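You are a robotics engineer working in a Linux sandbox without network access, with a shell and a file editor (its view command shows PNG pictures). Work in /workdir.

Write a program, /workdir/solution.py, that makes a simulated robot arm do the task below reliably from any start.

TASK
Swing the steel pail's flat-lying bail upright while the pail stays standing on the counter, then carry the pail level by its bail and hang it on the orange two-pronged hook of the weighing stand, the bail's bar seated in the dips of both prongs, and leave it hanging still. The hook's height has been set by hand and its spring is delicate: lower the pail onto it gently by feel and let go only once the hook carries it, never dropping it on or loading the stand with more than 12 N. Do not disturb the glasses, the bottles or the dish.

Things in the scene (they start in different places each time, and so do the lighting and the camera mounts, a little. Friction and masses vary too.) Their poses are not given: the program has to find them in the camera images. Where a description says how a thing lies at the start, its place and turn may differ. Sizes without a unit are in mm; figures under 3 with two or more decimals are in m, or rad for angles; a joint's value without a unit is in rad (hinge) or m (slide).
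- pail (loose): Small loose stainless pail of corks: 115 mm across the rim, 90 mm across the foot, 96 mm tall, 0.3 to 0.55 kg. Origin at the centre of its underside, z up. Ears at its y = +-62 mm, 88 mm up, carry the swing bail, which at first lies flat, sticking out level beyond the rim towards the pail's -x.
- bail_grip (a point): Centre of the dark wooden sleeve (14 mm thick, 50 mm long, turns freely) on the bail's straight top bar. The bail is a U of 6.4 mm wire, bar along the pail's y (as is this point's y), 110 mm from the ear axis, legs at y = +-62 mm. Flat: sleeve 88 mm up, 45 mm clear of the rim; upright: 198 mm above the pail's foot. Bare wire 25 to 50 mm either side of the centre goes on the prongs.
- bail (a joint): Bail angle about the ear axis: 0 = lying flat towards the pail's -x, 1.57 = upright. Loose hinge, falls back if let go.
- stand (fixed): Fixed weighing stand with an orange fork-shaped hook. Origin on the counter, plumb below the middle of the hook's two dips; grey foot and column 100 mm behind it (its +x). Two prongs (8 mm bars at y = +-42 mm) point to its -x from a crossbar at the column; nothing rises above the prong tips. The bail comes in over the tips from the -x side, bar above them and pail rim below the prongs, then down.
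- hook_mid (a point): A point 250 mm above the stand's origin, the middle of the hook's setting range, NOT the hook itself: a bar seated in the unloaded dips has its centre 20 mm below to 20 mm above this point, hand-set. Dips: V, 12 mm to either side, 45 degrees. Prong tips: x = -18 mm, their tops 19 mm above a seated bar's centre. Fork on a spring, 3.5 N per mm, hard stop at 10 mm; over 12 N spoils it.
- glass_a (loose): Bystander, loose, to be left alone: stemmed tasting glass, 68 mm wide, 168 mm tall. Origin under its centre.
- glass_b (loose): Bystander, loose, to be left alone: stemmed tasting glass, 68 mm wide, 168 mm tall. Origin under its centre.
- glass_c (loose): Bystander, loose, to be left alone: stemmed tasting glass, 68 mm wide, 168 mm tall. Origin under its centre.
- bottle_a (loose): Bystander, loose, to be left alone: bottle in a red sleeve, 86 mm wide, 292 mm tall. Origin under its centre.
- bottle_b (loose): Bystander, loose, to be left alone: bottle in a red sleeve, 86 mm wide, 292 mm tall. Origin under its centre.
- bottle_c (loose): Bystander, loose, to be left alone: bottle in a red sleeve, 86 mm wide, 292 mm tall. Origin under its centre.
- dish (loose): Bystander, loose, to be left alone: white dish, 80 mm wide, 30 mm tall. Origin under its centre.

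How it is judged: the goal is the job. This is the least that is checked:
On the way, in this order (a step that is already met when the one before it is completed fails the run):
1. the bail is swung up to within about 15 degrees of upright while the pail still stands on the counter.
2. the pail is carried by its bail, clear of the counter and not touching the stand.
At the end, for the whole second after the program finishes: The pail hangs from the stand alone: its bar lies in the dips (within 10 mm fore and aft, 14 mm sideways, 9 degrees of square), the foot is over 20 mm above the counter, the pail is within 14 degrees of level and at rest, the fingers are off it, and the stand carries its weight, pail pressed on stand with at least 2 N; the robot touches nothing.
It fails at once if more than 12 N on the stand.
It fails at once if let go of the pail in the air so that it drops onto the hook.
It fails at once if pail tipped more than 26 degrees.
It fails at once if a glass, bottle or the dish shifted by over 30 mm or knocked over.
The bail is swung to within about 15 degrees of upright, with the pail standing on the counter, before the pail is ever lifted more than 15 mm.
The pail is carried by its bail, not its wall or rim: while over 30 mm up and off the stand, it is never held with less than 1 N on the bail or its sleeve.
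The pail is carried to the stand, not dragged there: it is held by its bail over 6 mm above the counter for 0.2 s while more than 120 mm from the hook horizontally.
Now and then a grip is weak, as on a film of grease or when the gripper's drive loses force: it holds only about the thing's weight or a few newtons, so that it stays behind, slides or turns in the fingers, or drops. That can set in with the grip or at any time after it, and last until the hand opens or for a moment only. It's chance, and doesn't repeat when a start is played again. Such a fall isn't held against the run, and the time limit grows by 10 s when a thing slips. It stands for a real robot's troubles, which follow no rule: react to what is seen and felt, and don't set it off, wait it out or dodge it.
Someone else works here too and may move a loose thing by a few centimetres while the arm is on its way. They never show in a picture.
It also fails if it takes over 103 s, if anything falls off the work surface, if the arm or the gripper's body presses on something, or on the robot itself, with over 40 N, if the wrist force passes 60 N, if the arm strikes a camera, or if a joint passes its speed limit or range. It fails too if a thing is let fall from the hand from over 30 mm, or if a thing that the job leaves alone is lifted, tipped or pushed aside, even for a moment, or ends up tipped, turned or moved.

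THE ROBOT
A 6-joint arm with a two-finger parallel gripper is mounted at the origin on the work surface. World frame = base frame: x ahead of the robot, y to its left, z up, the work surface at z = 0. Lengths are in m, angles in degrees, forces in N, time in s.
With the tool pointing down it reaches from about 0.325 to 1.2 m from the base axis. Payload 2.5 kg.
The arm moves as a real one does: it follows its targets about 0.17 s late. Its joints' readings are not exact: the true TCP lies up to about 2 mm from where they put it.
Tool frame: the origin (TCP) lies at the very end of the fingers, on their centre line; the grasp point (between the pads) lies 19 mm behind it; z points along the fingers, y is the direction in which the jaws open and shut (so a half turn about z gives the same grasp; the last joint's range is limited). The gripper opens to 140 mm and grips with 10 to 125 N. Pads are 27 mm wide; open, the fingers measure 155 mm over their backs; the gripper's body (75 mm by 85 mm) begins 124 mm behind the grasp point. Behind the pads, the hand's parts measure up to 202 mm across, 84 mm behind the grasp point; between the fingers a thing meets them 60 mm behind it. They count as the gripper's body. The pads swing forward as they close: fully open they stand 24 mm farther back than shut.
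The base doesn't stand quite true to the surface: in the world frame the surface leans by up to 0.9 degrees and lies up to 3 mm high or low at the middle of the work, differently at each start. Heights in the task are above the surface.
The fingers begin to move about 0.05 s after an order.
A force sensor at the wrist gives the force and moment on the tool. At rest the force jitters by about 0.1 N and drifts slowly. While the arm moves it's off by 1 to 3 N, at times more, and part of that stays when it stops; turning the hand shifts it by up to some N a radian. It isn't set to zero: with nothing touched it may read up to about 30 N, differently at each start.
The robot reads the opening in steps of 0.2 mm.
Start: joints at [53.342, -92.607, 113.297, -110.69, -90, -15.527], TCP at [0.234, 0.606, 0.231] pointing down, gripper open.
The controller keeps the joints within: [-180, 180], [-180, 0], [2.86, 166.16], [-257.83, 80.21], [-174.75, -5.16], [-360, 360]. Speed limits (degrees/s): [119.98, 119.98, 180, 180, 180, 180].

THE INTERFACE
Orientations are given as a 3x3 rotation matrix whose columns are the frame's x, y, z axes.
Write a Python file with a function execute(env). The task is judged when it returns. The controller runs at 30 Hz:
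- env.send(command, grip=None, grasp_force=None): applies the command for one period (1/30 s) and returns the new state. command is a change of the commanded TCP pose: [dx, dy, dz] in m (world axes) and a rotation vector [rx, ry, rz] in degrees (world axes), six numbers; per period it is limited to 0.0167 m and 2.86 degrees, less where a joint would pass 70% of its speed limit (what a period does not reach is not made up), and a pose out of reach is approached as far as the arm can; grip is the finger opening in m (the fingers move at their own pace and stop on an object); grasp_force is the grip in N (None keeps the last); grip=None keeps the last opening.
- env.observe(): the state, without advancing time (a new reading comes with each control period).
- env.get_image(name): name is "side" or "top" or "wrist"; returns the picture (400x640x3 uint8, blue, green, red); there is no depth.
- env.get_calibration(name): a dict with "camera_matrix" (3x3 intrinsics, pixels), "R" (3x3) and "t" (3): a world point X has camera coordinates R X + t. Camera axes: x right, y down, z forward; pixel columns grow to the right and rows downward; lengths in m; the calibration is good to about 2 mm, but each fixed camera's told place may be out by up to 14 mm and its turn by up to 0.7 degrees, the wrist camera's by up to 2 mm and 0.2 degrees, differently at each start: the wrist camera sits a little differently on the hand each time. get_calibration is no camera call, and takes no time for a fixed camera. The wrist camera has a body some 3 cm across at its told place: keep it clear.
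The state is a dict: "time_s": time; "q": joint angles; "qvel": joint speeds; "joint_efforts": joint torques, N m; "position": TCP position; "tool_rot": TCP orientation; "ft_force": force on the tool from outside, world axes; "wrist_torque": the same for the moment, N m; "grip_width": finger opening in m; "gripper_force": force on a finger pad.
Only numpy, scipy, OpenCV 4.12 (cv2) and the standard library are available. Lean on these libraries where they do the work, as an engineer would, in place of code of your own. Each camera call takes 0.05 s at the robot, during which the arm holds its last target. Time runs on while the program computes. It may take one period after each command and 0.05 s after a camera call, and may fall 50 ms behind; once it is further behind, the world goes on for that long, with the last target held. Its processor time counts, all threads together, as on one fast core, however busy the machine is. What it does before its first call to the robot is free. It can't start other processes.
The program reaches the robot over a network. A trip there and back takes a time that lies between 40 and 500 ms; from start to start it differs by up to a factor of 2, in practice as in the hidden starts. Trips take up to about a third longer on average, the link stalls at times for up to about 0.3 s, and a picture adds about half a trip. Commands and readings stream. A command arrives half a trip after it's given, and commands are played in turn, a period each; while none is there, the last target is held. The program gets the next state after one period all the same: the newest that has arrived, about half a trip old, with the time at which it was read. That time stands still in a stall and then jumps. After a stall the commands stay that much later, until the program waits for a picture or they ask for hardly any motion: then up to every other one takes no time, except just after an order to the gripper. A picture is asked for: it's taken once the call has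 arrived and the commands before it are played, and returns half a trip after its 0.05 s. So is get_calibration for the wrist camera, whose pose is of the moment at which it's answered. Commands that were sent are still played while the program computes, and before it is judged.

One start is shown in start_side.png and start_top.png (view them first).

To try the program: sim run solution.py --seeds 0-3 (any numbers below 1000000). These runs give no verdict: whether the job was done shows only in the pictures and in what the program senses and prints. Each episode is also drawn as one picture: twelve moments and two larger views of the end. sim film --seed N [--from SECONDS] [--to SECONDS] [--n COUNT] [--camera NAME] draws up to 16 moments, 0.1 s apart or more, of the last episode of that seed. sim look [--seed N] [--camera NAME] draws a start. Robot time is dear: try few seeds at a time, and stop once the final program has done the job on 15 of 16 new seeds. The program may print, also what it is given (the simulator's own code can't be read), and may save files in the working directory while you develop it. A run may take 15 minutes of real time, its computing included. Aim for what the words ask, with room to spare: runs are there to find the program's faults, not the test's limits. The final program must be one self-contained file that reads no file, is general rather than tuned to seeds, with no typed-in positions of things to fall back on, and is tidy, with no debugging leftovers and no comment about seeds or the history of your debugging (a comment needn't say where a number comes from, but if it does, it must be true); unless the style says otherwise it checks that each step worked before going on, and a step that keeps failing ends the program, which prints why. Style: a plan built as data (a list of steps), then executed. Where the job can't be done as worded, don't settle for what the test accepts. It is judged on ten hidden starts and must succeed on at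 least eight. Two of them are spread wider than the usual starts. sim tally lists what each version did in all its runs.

View /workdir/start_side.png

View /workdir/start_top.png

```bash
cd /workdir; ls -la; sim --help; sim run --help; sim film --help; sim look --help; nproc; python3 -V
```

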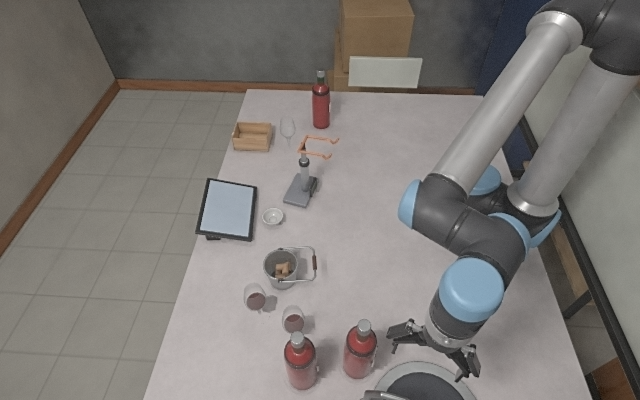

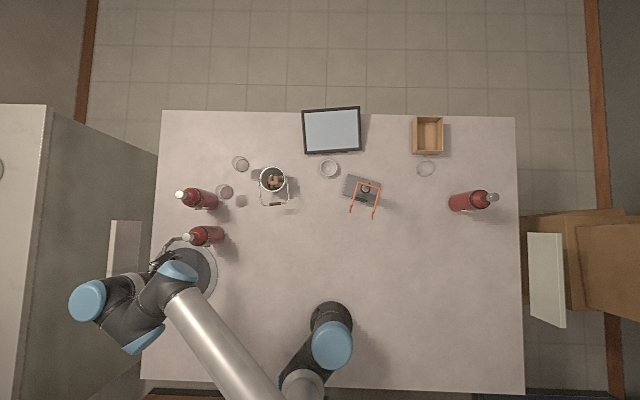

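```text
total 644
drwxr-xr-x  3 agent agent   4096 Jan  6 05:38 .
drwxr-xr-x 23 root  root    4096 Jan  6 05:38 ..
drwxr-xr-x  2 agent agent   4096 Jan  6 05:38 pics
-rw-r--r--  1 agent agent 320004 Jan  1  1970 start_side.png
-rw-r--r--  1 agent agent 321894 Jan  1  1970 start_top.png
usage: sim [-h] {run,look,film,tally} ...

positional arguments:
  {run,look,film,tally}

options:
  -h, --help            show this help message and exit
usage: sim run [-h] [--seeds SEEDS] [--film] program

positional arguments:
  program

options:
  -h, --help     show this help message and exit
  --seeds SEEDS
  --film
usage: sim film [-h] [--seed SEED] [--from START] [--to STOP] [--n N]
                [--camera CAMERA]

options:
  -h, --help       show this help message and exit
  --seed SEED
  --from START
  --to STOP
  --n N
  --camera CAMERA
usage: sim look [-h] [--seed SEED] [--camera CAMERA]

options:
  -h, --help       show this help message and exit
  --seed SEED
  --camera CAMERA
4
Python 3.13.15
```

```bash
cd /workdir; for s in 1 2 3 4 5 6; do sim look --seed $s --camera top; done; sim look --seed 1 --camera wrist; ls pics
cat > p0.py <<'E'
import numpy as np, cv2
def execute(env):
    np.set_printoptions(precision=4,suppress=True)
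    s=env.observe(); print(s)
    for n in ('side','top','wrist'):
        c=env.get_calibration(n); print(n,c, -np.array(c['R']).T@c['t'])
    R=np.array(s['tool_rot']);print(R.T@np.array(c['R']).T, R.T@(-np.array(c['R']).T@c['t']-s['position']))
E
sim run p0.py --seeds 0
```

```text
picture: /workdir/pics/look_1.png
picture: /workdir/pics/look_2.png
picture: /workdir/pics/look_3.png
picture: /workdir/pics/look_4.png
picture: /workdir/pics/look_5.png
picture: /workdir/pics/look_6.png
picture: /workdir/pics/look_7.png
look_1.png
look_2.png
look_3.png
look_4.png
look_5.png
look_6.png
look_7.png
seed 0: ran (1.42 s)
  peaks (forces smoothed over 0.04 s; joint_speed as a share of its limit): {'wrist_N': 0.03, 'joint_speed': 0.0}
  printed:
    {'time_s': 0.0, 'q': array([  53.3412,  -92.6078,  113.2989, -110.6893,  -90.0003,  -15.5303]), 'qvel': array([ 0.0474, -0.0237, -0.1027, -0.0335, -0.0734, -0.0026]), 'joint_efforts': array([  0.014 , -40.6119, -44.5937,  -4.2674,  -0.0264,   0.0084]), 'position': array([0.2343, 0.6063, 0.2312]), 'tool_rot': array([[ 0.3605,  0.9328, -0.    ],
           [ 0.9328, -0.3605, -0.    ],
           [-0.    , -0.    , -1.    ]]), 'ft_force': array([  3.8982,   7.5762, -12.6955]), 'wrist_torque': array([ 0.1857, -0.2301, -0.0794]), 'gripper_force': 0.0, 'grip_width': 0.13991900000000002}
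    side {'camera_matrix': array([[380.6297,   0.    , 320.6465],
           [  0.    , 380.6297, 198.6732],
           [  0.    ,   0.    ,   1.    ]]), 'R': array([[-0.993 , -0.1163,  0.0188],
           [-0.1019,  0.7684, -0.6318],
           [ 0.059 , -0.6293, -0.7749]]), 't': array([0.5275, 0.1093, 1.4266])} [0.4508 0.8751 1.1647]
    top {'camera_matrix': array([[282.5421,   0.    , 316.7599],
           [  0.    , 282.5421, 198.5603],
           [  0.    ,   0.    ,   1.    ]]), 'R': array([[-0.013 , -0.9999, -0.0068],
           [-0.9967,  0.0135, -0.0801],
           [ 0.0801,  0.0058, -0.9968]]), 't': array([0.0585, 0.5456, 1.2632])} [0.4433 0.0438 1.3032]
    wrist {'camera_matrix': array([[294.8469,   0.    , 319.3021],
           [  0.    , 294.8469, 197.9834],
           [  0.    ,   0.    ,   1.    ]]), 'R': array([[ 0.9328, -0.3604,  0.0007],
           [-0.3491, -0.9031,  0.2501],
           [-0.0895, -0.2336, -0.9682]]), 't': array([0.0068, 0.5969, 0.6243])} [0.258  0.6874 0.4552]
    [[ 0.     -0.9682 -0.2501]
     [ 1.     -0.0001  0.0007]
     [-0.0007 -0.2501  0.9682]] [ 0.0841 -0.0072 -0.224 ]
1 run
```

```bash
cd /workdir; python3 -c "
import cv2,numpy as np
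I=[cv2.resize(cv2.imread(f'pics/look_{i}.png')[60:400,100:560],None,fx=1.4,fy=1.4) for i in range(1,7)]
cv2.imwrite('m.png',np.vstack([np.hstack(I[:3]),np.hstack(I[3:])]))"
```

View /workdir/m.png

View /workdir/pics/look_7.png

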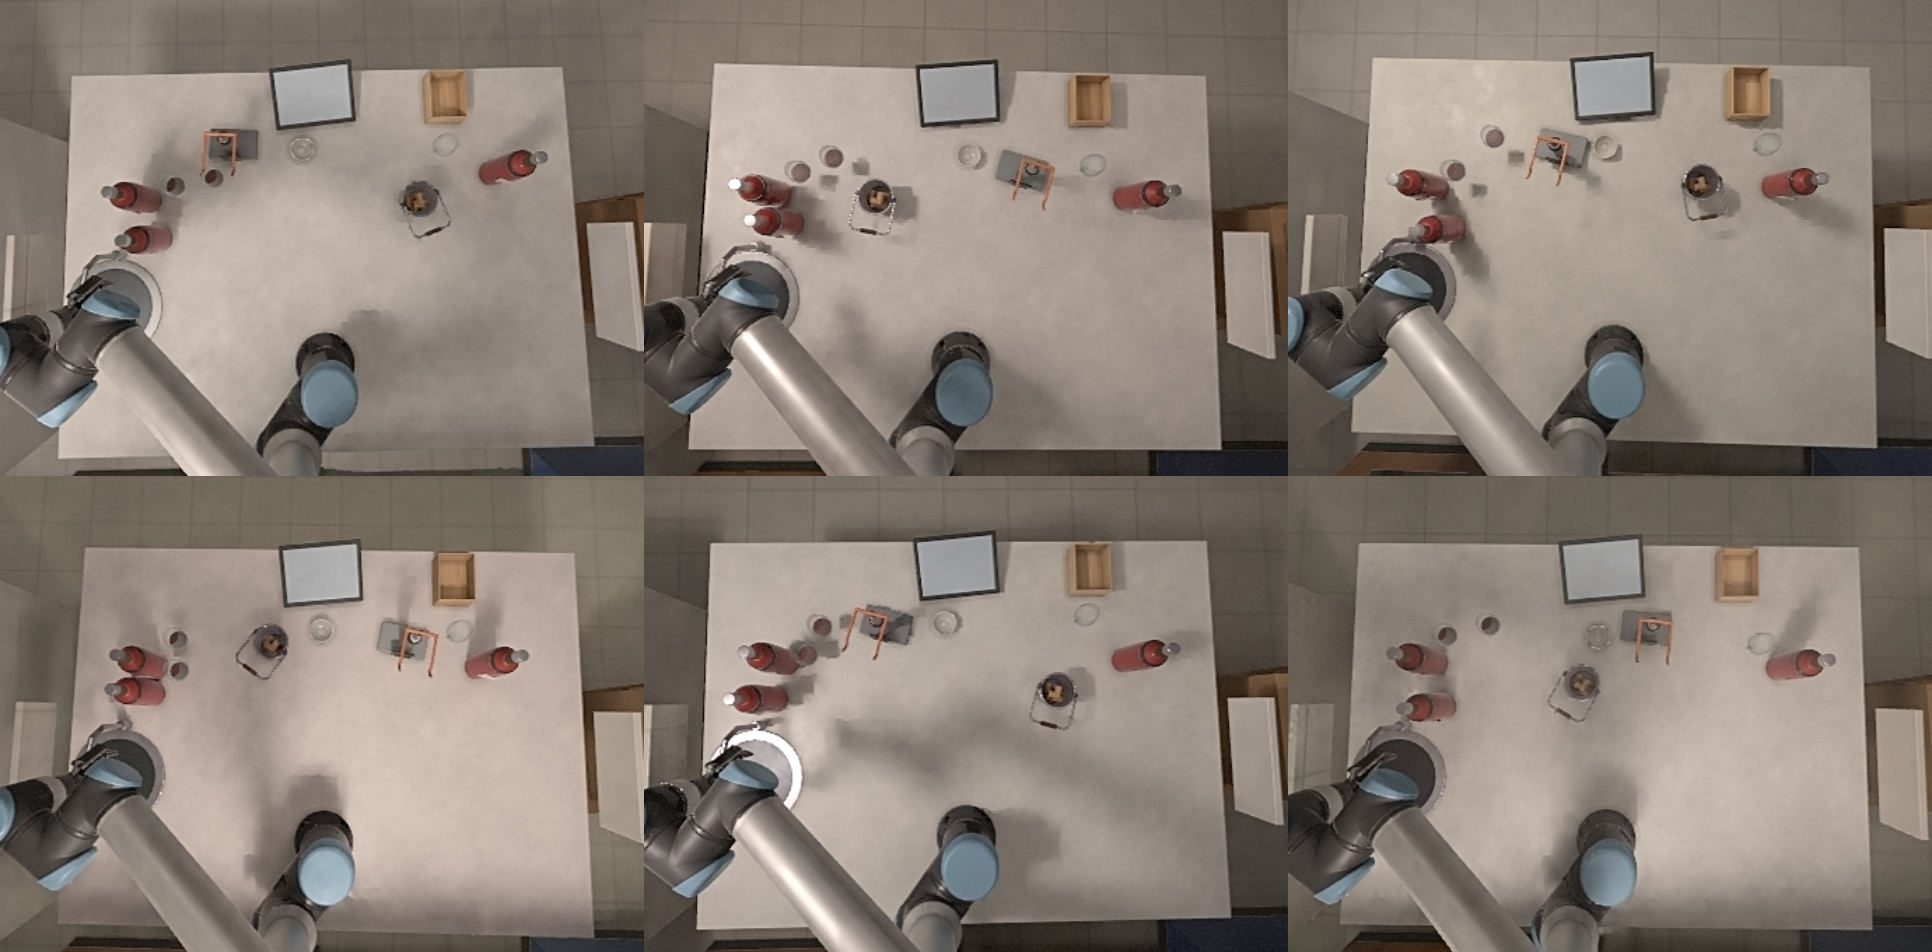

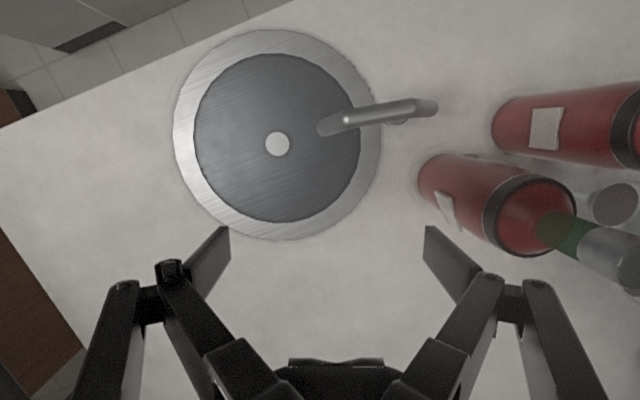

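```bash
cd /workdir; python3 -c "
import cv2,numpy as np
P=[(400,207),(263,207),(397,198),(288,183),(393,220),(305,215)];S=[(260,168),(373,188),(292,172),(392,183),(267,170),(358,175)]
r=[]
for L in (P,S):
  r.append(np.hstack([cv2.resize(cv2.imread(f'pics/look_{i+1}.png')[y-32:y+32,x-32:x+32],None,fx=5,fy=5,interpolation=cv2.INTER_CUBIC) for i,(x,y) in enumerate(L)]))
cv2.imwrite('m.png',np.vstack(r))"
mkdir -p d
cat > p1.py <<'E'
import numpy as np, cv2, pickle, time
from scipy.spatial.transform import Rotation as Ro
def down(yaw):
    c,s=np.cos(yaw),np.sin(yaw)
    return np.array([[-s,c,0],[c,s,0],[0,0,-1.]])
def execute(env):
    s=env.observe(); st=dict(p=np.array(s['position']),R=np.array(s['tool_rot'])); D=[];L=[]
    def snap(n):
        t=env.observe()['time_s']
        im=env.get_image(n);c=env.get_calibration(n);D.append((n,im,c,env.observe()));print(n,env.observe()['time_s']-t)
    def go(p,R,T,g=None):
        n=int(T*30);u=np.linspace(0,1,n+1);u=np.diff(u**3*(10-15*u+6*u*u))
        d=np.r_[np.array(p)-st['p'],Ro.from_matrix(R@st['R'].T).as_rotvec(degrees=True)]
        for k in u: L.append(env.send(d*k,grip=g))
        for k in range(20): L.append(env.send(np.zeros(6)))
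        st['p']=np.array(p);st['R']=R; print(L[-1]['position']-st['p'],L[-1]['ft_force'])
    snap('top');snap('side')
    go(st['p']+[0,0,.17],st['R'],1.2,.05)
    for y in (.2,0,-.2,-.35):
        go([.6,y,.36],down(0),2);snap('wrist')
    go([.45,0,.36],down(0),2)
    go([.45,0,.30],down(0),2)
    for k in range(150): L.append(env.send([0,0,-.0015/30,0,0,0]))
    for k in range(30): L.append(env.send(np.zeros(6)))
    pickle.dump((D,L),open('d/a%d.pkl'%(D[0][1].sum()%10000),'wb'))
E
sim run p1.py --seeds 1-2; ls d
```

View /workdir/m.png

```text
seed 1: ran (27.29 s)
  peaks (forces smoothed over 0.04 s; joint_speed as a share of its limit): {'wrist_N': 1.51, 'joint_speed': 0.41}
  printed:
    top 0.1667
    side 0.25
    [ 1.01032402e-06 -1.58623267e-05 -4.40743416e-05] [ 1.24133149 -7.1583907  -3.25348532]
    [-0.00141103  0.00157183  0.00016072] [ 1.61524857 -6.5925741  -3.23275619]
    wrist 0.375
    [-0.00138184  0.00157137  0.00019887] [ 1.65472723 -6.65072837 -3.13154893]
    wrist 0.3916000000000004
    [-0.00140352  0.00157929  0.0001743 ] [ 1.59119871 -6.78502717 -3.34474959]
    wrist 0.4082999999999988
    [-0.00142427  0.00153871  0.0001665 ] [ 1.55715123 -6.6292061  -3.3261465 ]
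    wrist 0.4084000000000003
    [-0.00138379  0.00151975  0.00017662] [ 1.56154937 -6.75937592 -3.39123502]
    [-0.00140332  0.00154708  0.00016947] [ 1.60023224 -6.80051195 -3.26249375]
seed 2: ran (27.5 s)
  peaks (forces smoothed over 0.04 s; joint_speed as a share of its limit): {'wrist_N': 1.26, 'joint_speed': 0.41}
  printed:
    top 0.2583
    side 0.23340000000000005
    [5.07888013e-05 9.30865588e-06 1.57765009e-05] [ -0.36989367  -2.81450964 -10.8671792 ]
    [-0.00138842  0.00158244  0.00016289] [ -0.24027069  -2.61281317 -10.81728844]
    wrist 0.40830000000000055
    [-0.00137663  0.00157695  0.00013381] [ -0.24967397  -2.61243648 -10.93830623]
    wrist 0.4084000000000003
    [-0.00137142  0.0015873   0.00014468] [ -0.13581018  -2.81234846 -10.82309399]
    wrist 0.4250000000000007
    [-0.00137267  0.00158122  0.00019237] [ -0.15506853  -2.66725096 -11.01888615]
    wrist 0.41659999999999897
    [-0.00138167  0.00156345  0.00014541] [ -0.25945651  -2.62761542 -10.91926935]
    [-0.00138609  0.0015712   0.00017824] [ -0.22829939  -2.63623654 -10.82516953]
seed 1 drawn, picture: /workdir/pics/film_3_1.png
seed 2 drawn, picture: /workdir/pics/film_3_2.png
2 run
a3781.pkl
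a9557.pkl
```

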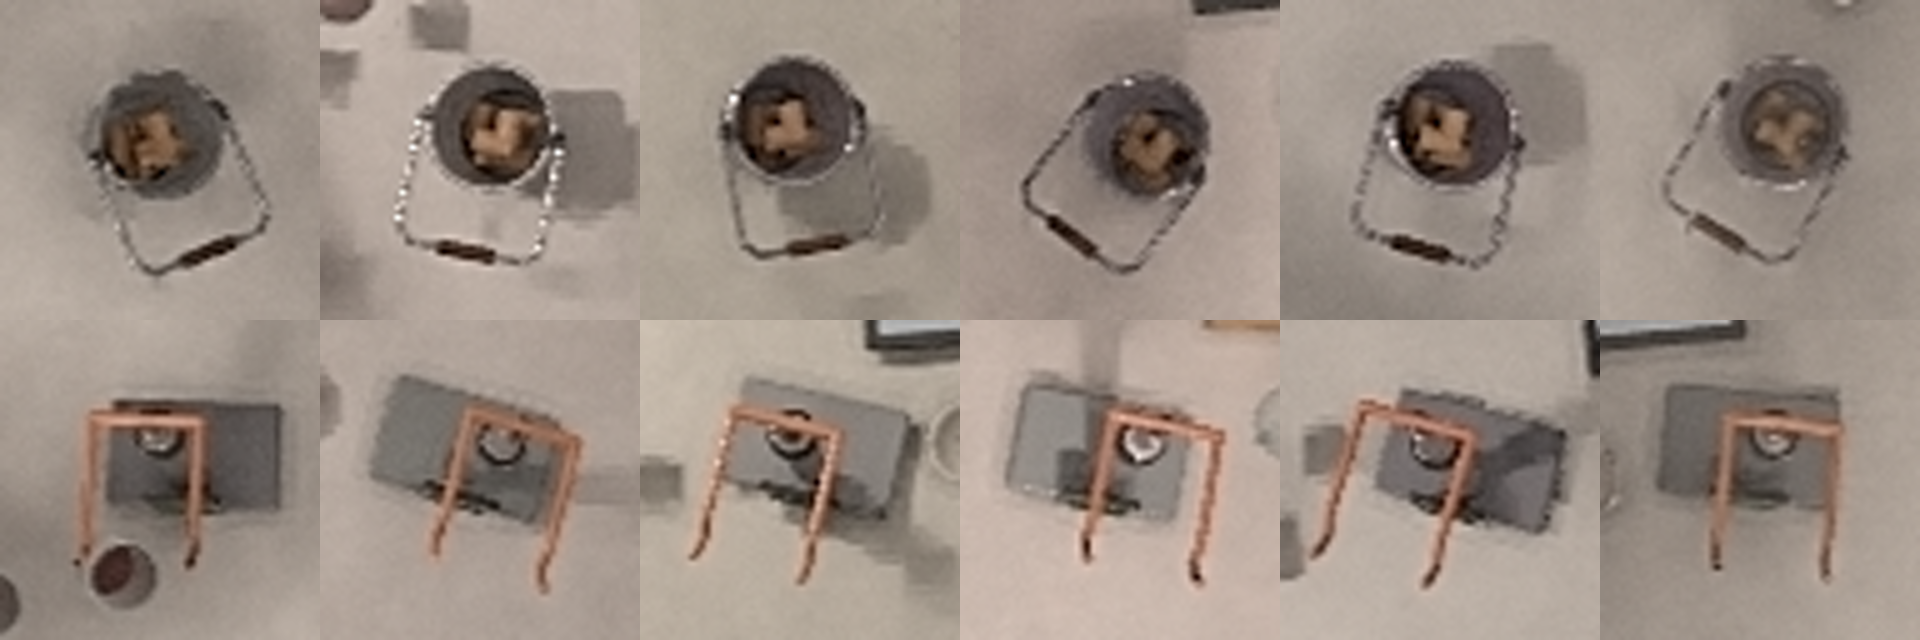

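```bash
cd /workdir; python3 -c "
import cv2,numpy as np,pickle,glob
np.set_printoptions(precision=2,suppress=True)
r=[]
for f in sorted(glob.glob('d/a*.pkl')):
  D,L=pickle.load(open(f,'rb'))
  r.append(np.vstack([D[i][1] for i in (1,2,4,5)]))
  print(f)
  for s in L[::12]: print('%.2f'%s['time_s'],s['position']*1000,s['ft_force'],s['wrist_torque'],'%.4f'%s['grip_width'])
cv2.imwrite('m.png',np.hstack(r))"; python3 -c "import matplotlib"
```

View /workdir/m.png

```text
d/a3781.pkl
0.55 [234.33 606.28 231.22] [ -0.29  -2.81 -10.78] [ 0.09  0.15 -0.04] 0.1399
0.95 [234.25 606.18 234.53] [ -0.31  -2.8  -11.77] [ 0.11  0.16 -0.05] 0.0801
1.34 [234.47 606.49 293.59] [ -0.18  -3.5  -12.8 ] [ 0.11  0.14 -0.04] 0.0499
1.73 [234.61 606.7  379.4 ] [ -0.08  -3.49 -10.62] [ 0.09  0.15 -0.04] 0.0499
2.15 [234.4  606.35 401.01] [ -0.34  -3.   -10.97] [ 0.09  0.14 -0.05] 0.0499
2.55 [234.3  606.31 401.23] [ -0.31  -2.87 -10.92] [ 0.1   0.15 -0.04] 0.0499
2.94 [240.53 599.49 400.54] [ -1.08  -1.77 -10.89] [ 0.21  0.24 -0.03] 0.0499
3.35 [306.09 527.88 393.37] [-0.06 -3.18 -9.71] [ 0.2   0.26 -0.04] 0.0499
3.75 [430.43 391.26 379.41] [ -0.56  -2.33 -10.02] [ 0.07  0.15 -0.04] 0.0499
4.12 [540.77 267.63 366.84] [ -0.66  -3.84 -10.77] [-0.05  0.04 -0.04] 0.0499
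4.55 [595.23 205.42 360.46] [  0.18  -2.96 -11.11] [-0.04  0.09 -0.03] 0.0499
4.95 [598.59 201.6  360.18] [ -0.22  -2.57 -10.93] [ 0.04  0.15 -0.04] 0.0499
5.77 [598.64 201.51 360.2 ] [ -0.14  -2.69 -10.73] [ 0.05  0.17 -0.04] 0.0499
6.16 [598.64 190.95 360.19] [ -0.1   -1.89 -10.86] [ 0.11  0.16 -0.04] 0.0499
6.57 [598.78 140.88 360.17] [  0.87  -2.32 -11.33] [ 0.08  0.15 -0.04] 0.0499
6.97 [598.87  69.15 360.2 ] [ -0.04  -2.95 -10.83] [ 0.02  0.15 -0.03] 0.0499
7.36 [598.7   16.77 360.15] [ -0.46  -2.71 -10.55] [-0.03  0.14 -0.04] 0.0499
7.76 [598.63   1.97 360.19] [ -0.43  -2.74 -11.04] [ 0.02  0.15 -0.05] 0.0499
8.58 [598.61   1.54 360.13] [ -0.21  -2.56 -10.98] [ 0.04  0.15 -0.04] 0.0499
8.98 [598.62   0.88 360.2 ] [ -0.3   -2.45 -10.85] [ 0.07  0.15 -0.05] 0.0499
9.38 [598.66 -20.75 360.2 ] [ -0.31  -2.23 -10.4 ] [ 0.11  0.16 -0.04] 0.0499
9.78 [598.84 -80.92 360.19] [ -0.91  -3.4  -11.18] [ 0.05  0.15 -0.04] 0.0499
10.18 [ 598.82 -140.9   360.2 ] [ -0.2   -3.01 -10.73] [ 0.01  0.14 -0.02] 0.0499
10.57 [ 598.69 -188.28  360.14] [ -0.21  -2.78 -11.26] [-0.02  0.15 -0.03] 0.0499
10.97 [ 598.61 -198.25  360.15] [ -0.27  -2.61 -10.93] [ 0.04  0.15 -0.04] 0.0499
11.79 [ 598.62 -198.45  360.18] [ -0.18  -2.64 -10.84] [ 0.04  0.14 -0.05] 0.0499
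12.19 [ 598.63 -201.17  360.2 ] [  0.12  -2.53 -10.73] [ 0.08  0.15 -0.04] 0.0499
12.60 [ 598.69 -228.38  360.24] [ -0.66  -2.84 -11.13] [ 0.08  0.15 -0.04] 0.0499
13.00 [ 598.76 -279.76  360.21] [ -0.43  -2.85 -11.11] [ 0.03  0.15 -0.04] 0.0499
13.40 [ 598.69 -327.46  360.18] [  0.08  -2.97 -11.14] [-0.01  0.16 -0.04] 0.0499
13.80 [ 598.61 -347.15  360.15] [ -0.24  -3.   -10.87] [ 0.01  0.16 -0.03] 0.0499
14.20 [ 598.65 -348.42  360.2 ] [ -0.17  -2.65 -10.97] [ 0.04  0.15 -0.04] 0.0499
15.01 [ 598.59 -348.33  360.18] [ -0.15  -2.67 -10.87] [ 0.03  0.14 -0.05] 0.0499
15.40 [ 590.22 -328.82  360.05] [ -0.07  -3.6  -10.45] [-0.07  0.1  -0.04] 0.0499
15.79 [ 554.52 -244.44  360.48] [-0.1  -2.54 -9.38] [-0.03  0.12 -0.04] 0.0499
16.18 [ 503.05 -123.41  360.61] [ -1.31  -2.12 -11.19] [ 0.07  0.16 -0.04] 0.0499
16.61 [459.79 -23.6  360.36] [ -0.51  -1.84 -11.08] [ 0.15  0.21 -0.04] 0.0499
17.01 [448.92   0.91 360.22] [  0.02  -2.58 -10.98] [ 0.06  0.17 -0.04] 0.0499
17.40 [448.62   1.57 360.22] [ -0.3   -2.65 -11.  ] [ 0.04  0.14 -0.04] 0.0499
17.78 [448.61   1.55 360.  ] [ -0.36  -2.68 -10.93] [ 0.05  0.16 -0.03] 0.0499
18.20 [448.67   1.54 353.77] [  0.03  -2.95 -10.52] [ 0.05  0.15 -0.04] 0.0499
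18.60 [448.66   1.56 335.9 ] [ -0.2   -2.7  -11.11] [ 0.04  0.15 -0.05] 0.0499
18.97 [448.61   1.58 316.26] [ -0.13  -2.25 -11.2 ] [ 0.03  0.16 -0.04] 0.0499
19.41 [448.65   1.55 304.26] [ -0.29  -2.61 -11.21] [ 0.04  0.15 -0.05] 0.0499
19.78 [448.63   1.56 300.37] [ -0.31  -2.7  -10.8 ] [ 0.04  0.14 -0.04] 0.0499
20.20 [448.64   1.55 300.21] [ -0.23  -2.63 -10.8 ] [ 0.05  0.16 -0.04] 0.0499
20.59 [448.64   1.55 299.84] [ -0.22  -2.7  -10.84] [ 0.04  0.15 -0.05] 0.0499
21.01 [448.63   1.55 299.22] [ -0.11  -2.57 -10.76] [ 0.04  0.16 -0.04] 0.0499
21.39 [448.63   1.56 298.66] [ -0.26  -2.58 -10.88] [ 0.04  0.16 -0.05] 0.0499
21.80 [448.64   1.55 298.04] [ -0.24  -2.72 -10.86] [ 0.05  0.15 -0.04] 0.0499
22.21 [448.61   1.57 297.4 ] [ -0.12  -2.68 -10.72] [ 0.04  0.15 -0.04] 0.0499
22.60 [448.63   1.56 296.82] [ -0.23  -2.89 -10.89] [ 0.05  0.15 -0.05] 0.0499
23.01 [448.62   1.56 296.19] [ -0.33  -2.71 -10.82] [ 0.05  0.15 -0.04] 0.0499
23.41 [448.62   1.54 295.6 ] [ -0.2   -2.58 -10.75] [ 0.04  0.15 -0.05] 0.0499
23.80 [448.63   1.56 295.04] [ -0.22  -2.71 -10.5 ] [ 0.05  0.14 -0.04] 0.0499
24.18 [448.6    1.57 294.43] [ -0.11  -2.55 -10.57] [ 0.04  0.15 -0.05] 0.0499
24.61 [448.63   1.57 293.82] [ -0.21  -2.71 -10.76] [ 0.04  0.15 -0.04] 0.0499
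25.01 [448.62   1.57 293.2 ] [ -0.22  -2.59 -10.53] [ 0.04  0.15 -0.04] 0.0499
25.40 [448.63   1.56 292.74] [ -0.19  -2.63 -10.77] [ 0.05  0.16 -0.05] 0.0499
25.81 [448.64   1.55 292.7 ] [ -0.28  -2.68 -10.8 ] [ 0.05  0.15 -0.04] 0.0499
d/a9557.pkl
0.44 [234.34 606.31 231.22] [ 1.13 -7.24 -3.31] [-0.09  0.03 -0.09] 0.1399
0.85 [234.25 606.16 234.95] [ 0.88 -7.3  -4.49] [-0.08  0.03 -0.1 ] 0.0781
1.25 [234.51 606.52 298.87] [ 1.17 -6.96 -3.64] [-0.08  0.02 -0.09] 0.0499
1.65 [234.62 606.71 385.  ] [ 0.6  -6.   -2.38] [-0.08  0.03 -0.09] 0.0499
2.04 [234.37 606.34 400.97] [ 1.17 -6.98 -3.19] [-0.08  0.03 -0.09] 0.0499
2.44 [234.32 606.31 401.21] [ 1.13 -6.99 -3.35] [-0.08  0.03 -0.09] 0.0499
2.84 [241.6  598.28 400.36] [ 0.81 -6.55 -3.18] [ 0.04  0.13 -0.09] 0.0499
3.24 [308.27 525.49 393.1 ] [ 0.55 -5.4  -4.93] [ 0.03  0.13 -0.08] 0.0499
3.64 [433.16 388.22 379.09] [ 2.6  -7.32 -5.85] [-0.08  0.02 -0.07] 0.0499
4.04 [548.17 259.21 365.93] [ 2.11 -6.55 -3.41] [-0.2  -0.11 -0.06] 0.0499
4.44 [595.5  205.12 360.42] [ 1.88 -7.51 -2.99] [-0.17 -0.07 -0.06] 0.0499
4.85 [598.58 201.58 360.12] [ 1.58 -6.61 -3.28] [-0.09  0.02 -0.05] 0.0499
5.62 [598.6  201.47 360.17] [ 1.41 -6.51 -3.19] [-0.07  0.   -0.05] 0.0499
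6.02 [598.62 190.35 360.15] [ 1.43 -5.76 -3.35] [-0.03  0.   -0.05] 0.0499
6.42 [598.77 139.46 360.16] [ 2.45 -5.7  -2.84] [-0.05  0.01 -0.06] 0.0499
6.83 [598.84  67.73 360.14] [ 1.2  -6.76 -4.52] [-0.12 -0.   -0.05] 0.0499
7.22 [598.71  15.38 360.17] [ 1.28 -7.6  -4.06] [-0.16  0.   -0.06] 0.0499
7.62 [598.63   1.87 360.18] [ 1.4  -6.68 -3.35] [-0.12 -0.01 -0.06] 0.0499
8.42 [598.59   1.54 360.17] [ 1.6  -6.71 -3.18] [-0.09  0.   -0.06] 0.0499
8.82 [598.58   0.58 360.16] [ 1.57 -6.66 -3.21] [-0.04 -0.   -0.05] 0.0499
9.22 [598.65 -22.76 360.19] [ 2.4  -6.16 -2.98] [-0.02  0.   -0.04] 0.0499
9.62 [598.85 -83.95 360.18] [ 1.21 -7.32 -2.58] [-0.07  0.   -0.05] 0.0499
10.03 [ 598.8  -153.69  360.19] [ 1.91 -7.21 -3.35] [-0.14 -0.01 -0.06] 0.0499
10.43 [ 598.62 -192.9   360.1 ] [ 1.52 -7.22 -3.05] [-0.15  0.   -0.06] 0.0499
10.82 [ 598.6  -198.37  360.15] [ 1.54 -6.63 -3.31] [-0.09 -0.   -0.06] 0.0499
11.61 [ 598.59 -198.45  360.16] [ 1.56 -6.69 -3.29] [-0.08 -0.01 -0.06] 0.0499
12.01 [ 598.61 -201.39  360.2 ] [ 2.15 -6.98 -3.35] [-0.04 -0.01 -0.06] 0.0499
12.41 [ 598.67 -228.38  360.2 ] [ 1.23 -6.7  -2.51] [-0.04 -0.01 -0.06] 0.0499
12.82 [ 598.73 -280.94  360.19] [ 1.89 -6.72 -3.07] [-0.1  -0.   -0.05] 0.0499
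13.22 [ 598.68 -328.22  360.16] [ 2.5  -7.32 -2.56] [-0.14 -0.   -0.06] 0.0499
13.61 [ 598.62 -347.15  360.13] [ 1.65 -7.17 -3.35] [-0.12 -0.01 -0.06] 0.0499
14.00 [ 598.61 -348.42  360.15] [ 1.63 -6.62 -3.39] [-0.08 -0.   -0.07] 0.0499
14.82 [ 598.56 -348.26  360.12] [ 1.7  -6.91 -3.31] [-0.1  -0.01 -0.06] 0.0499
15.22 [ 589.69 -327.67  360.03] [ 1.19 -7.75 -4.13] [-0.21 -0.05 -0.06] 0.0499
15.62 [ 552.35 -239.38  360.5 ] [ 0.49 -7.19 -3.48] [-0.16 -0.03 -0.06] 0.0499
16.02 [ 503.02 -123.46  360.56] [ 0.86 -6.27 -3.4 ] [-0.05  0.01 -0.06] 0.0499
16.42 [461.99 -28.65 360.34] [ 0.73 -5.9  -3.61] [ 0.04  0.05 -0.06] 0.0499
16.82 [449.     0.67 360.23] [ 1.41 -6.49 -3.59] [-0.06  0.01 -0.06] 0.0499
17.22 [448.62   1.54 360.19] [ 1.51 -6.83 -3.28] [-0.08 -0.   -0.05] 0.0499
17.62 [448.61   1.54 359.91] [ 1.41 -6.71 -3.15] [-0.09 -0.01 -0.06] 0.0499
18.02 [448.64   1.56 352.95] [ 1.66 -6.57 -3.23] [-0.09 -0.01 -0.06] 0.0499
18.43 [448.64   1.54 334.51] [ 1.53 -6.65 -2.98] [-0.08  0.   -0.06] 0.0499
18.82 [448.59   1.55 313.92] [ 1.46 -7.08 -3.28] [-0.07  0.   -0.06] 0.0499
19.23 [448.58   1.57 301.8 ] [ 1.67 -6.88 -3.26] [-0.08  0.   -0.06] 0.0499
19.62 [448.59   1.54 300.18] [ 1.58 -6.78 -3.29] [-0.08 -0.01 -0.06] 0.0499
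20.02 [448.62   1.55 300.18] [ 1.6  -6.79 -3.26] [-0.09 -0.01 -0.06] 0.0499
20.43 [448.61   1.56 299.78] [ 1.77 -6.69 -3.44] [-0.09 -0.01 -0.06] 0.0499
20.82 [448.6    1.56 299.17] [ 1.54 -6.86 -3.1 ] [-0.08  0.   -0.06] 0.0499
21.23 [448.62   1.54 298.57] [ 1.53 -6.93 -3.42] [-0.08 -0.   -0.05] 0.0499
21.61 [448.58   1.55 298.01] [ 1.47 -6.88 -3.06] [-0.09 -0.   -0.06] 0.0499
22.02 [448.6    1.56 297.37] [ 1.47 -6.79 -3.16] [-0.09 -0.   -0.06] 0.0499
22.42 [448.6    1.59 296.8 ] [ 1.55 -6.79 -3.17] [-0.09 -0.01 -0.06] 0.0499
22.81 [448.59   1.54 296.18] [ 1.65 -6.67 -3.12] [-0.08  0.   -0.06] 0.0499
23.23 [448.6    1.56 295.57] [ 1.68 -6.7  -3.12] [-0.09 -0.02 -0.05] 0.0499
23.62 [448.59   1.56 294.95] [ 1.58 -6.78 -3.05] [-0.08  0.   -0.05] 0.0499
24.02 [448.6    1.53 294.43] [ 1.65 -6.53 -3.26] [-0.08  0.   -0.06] 0.0499
24.41 [448.6    1.54 293.81] [ 1.55 -6.66 -3.26] [-0.09 -0.   -0.06] 0.0499
24.81 [448.6    1.54 293.22] [ 1.72 -6.61 -3.19] [-0.08 -0.   -0.05] 0.0499
25.23 [448.59   1.56 292.68] [ 1.53 -6.74 -3.18] [-0.08 -0.   -0.06] 0.0499
25.62 [448.63   1.55 292.72] [ 1.63 -6.6  -3.23] [-0.09 -0.01 -0.06] 0.0499
Traceback (most recent call last):
  File "<string>", line 1, in <module>
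    import matplotlib
ModuleNotFoundError: No module named 'matplotlib'
```

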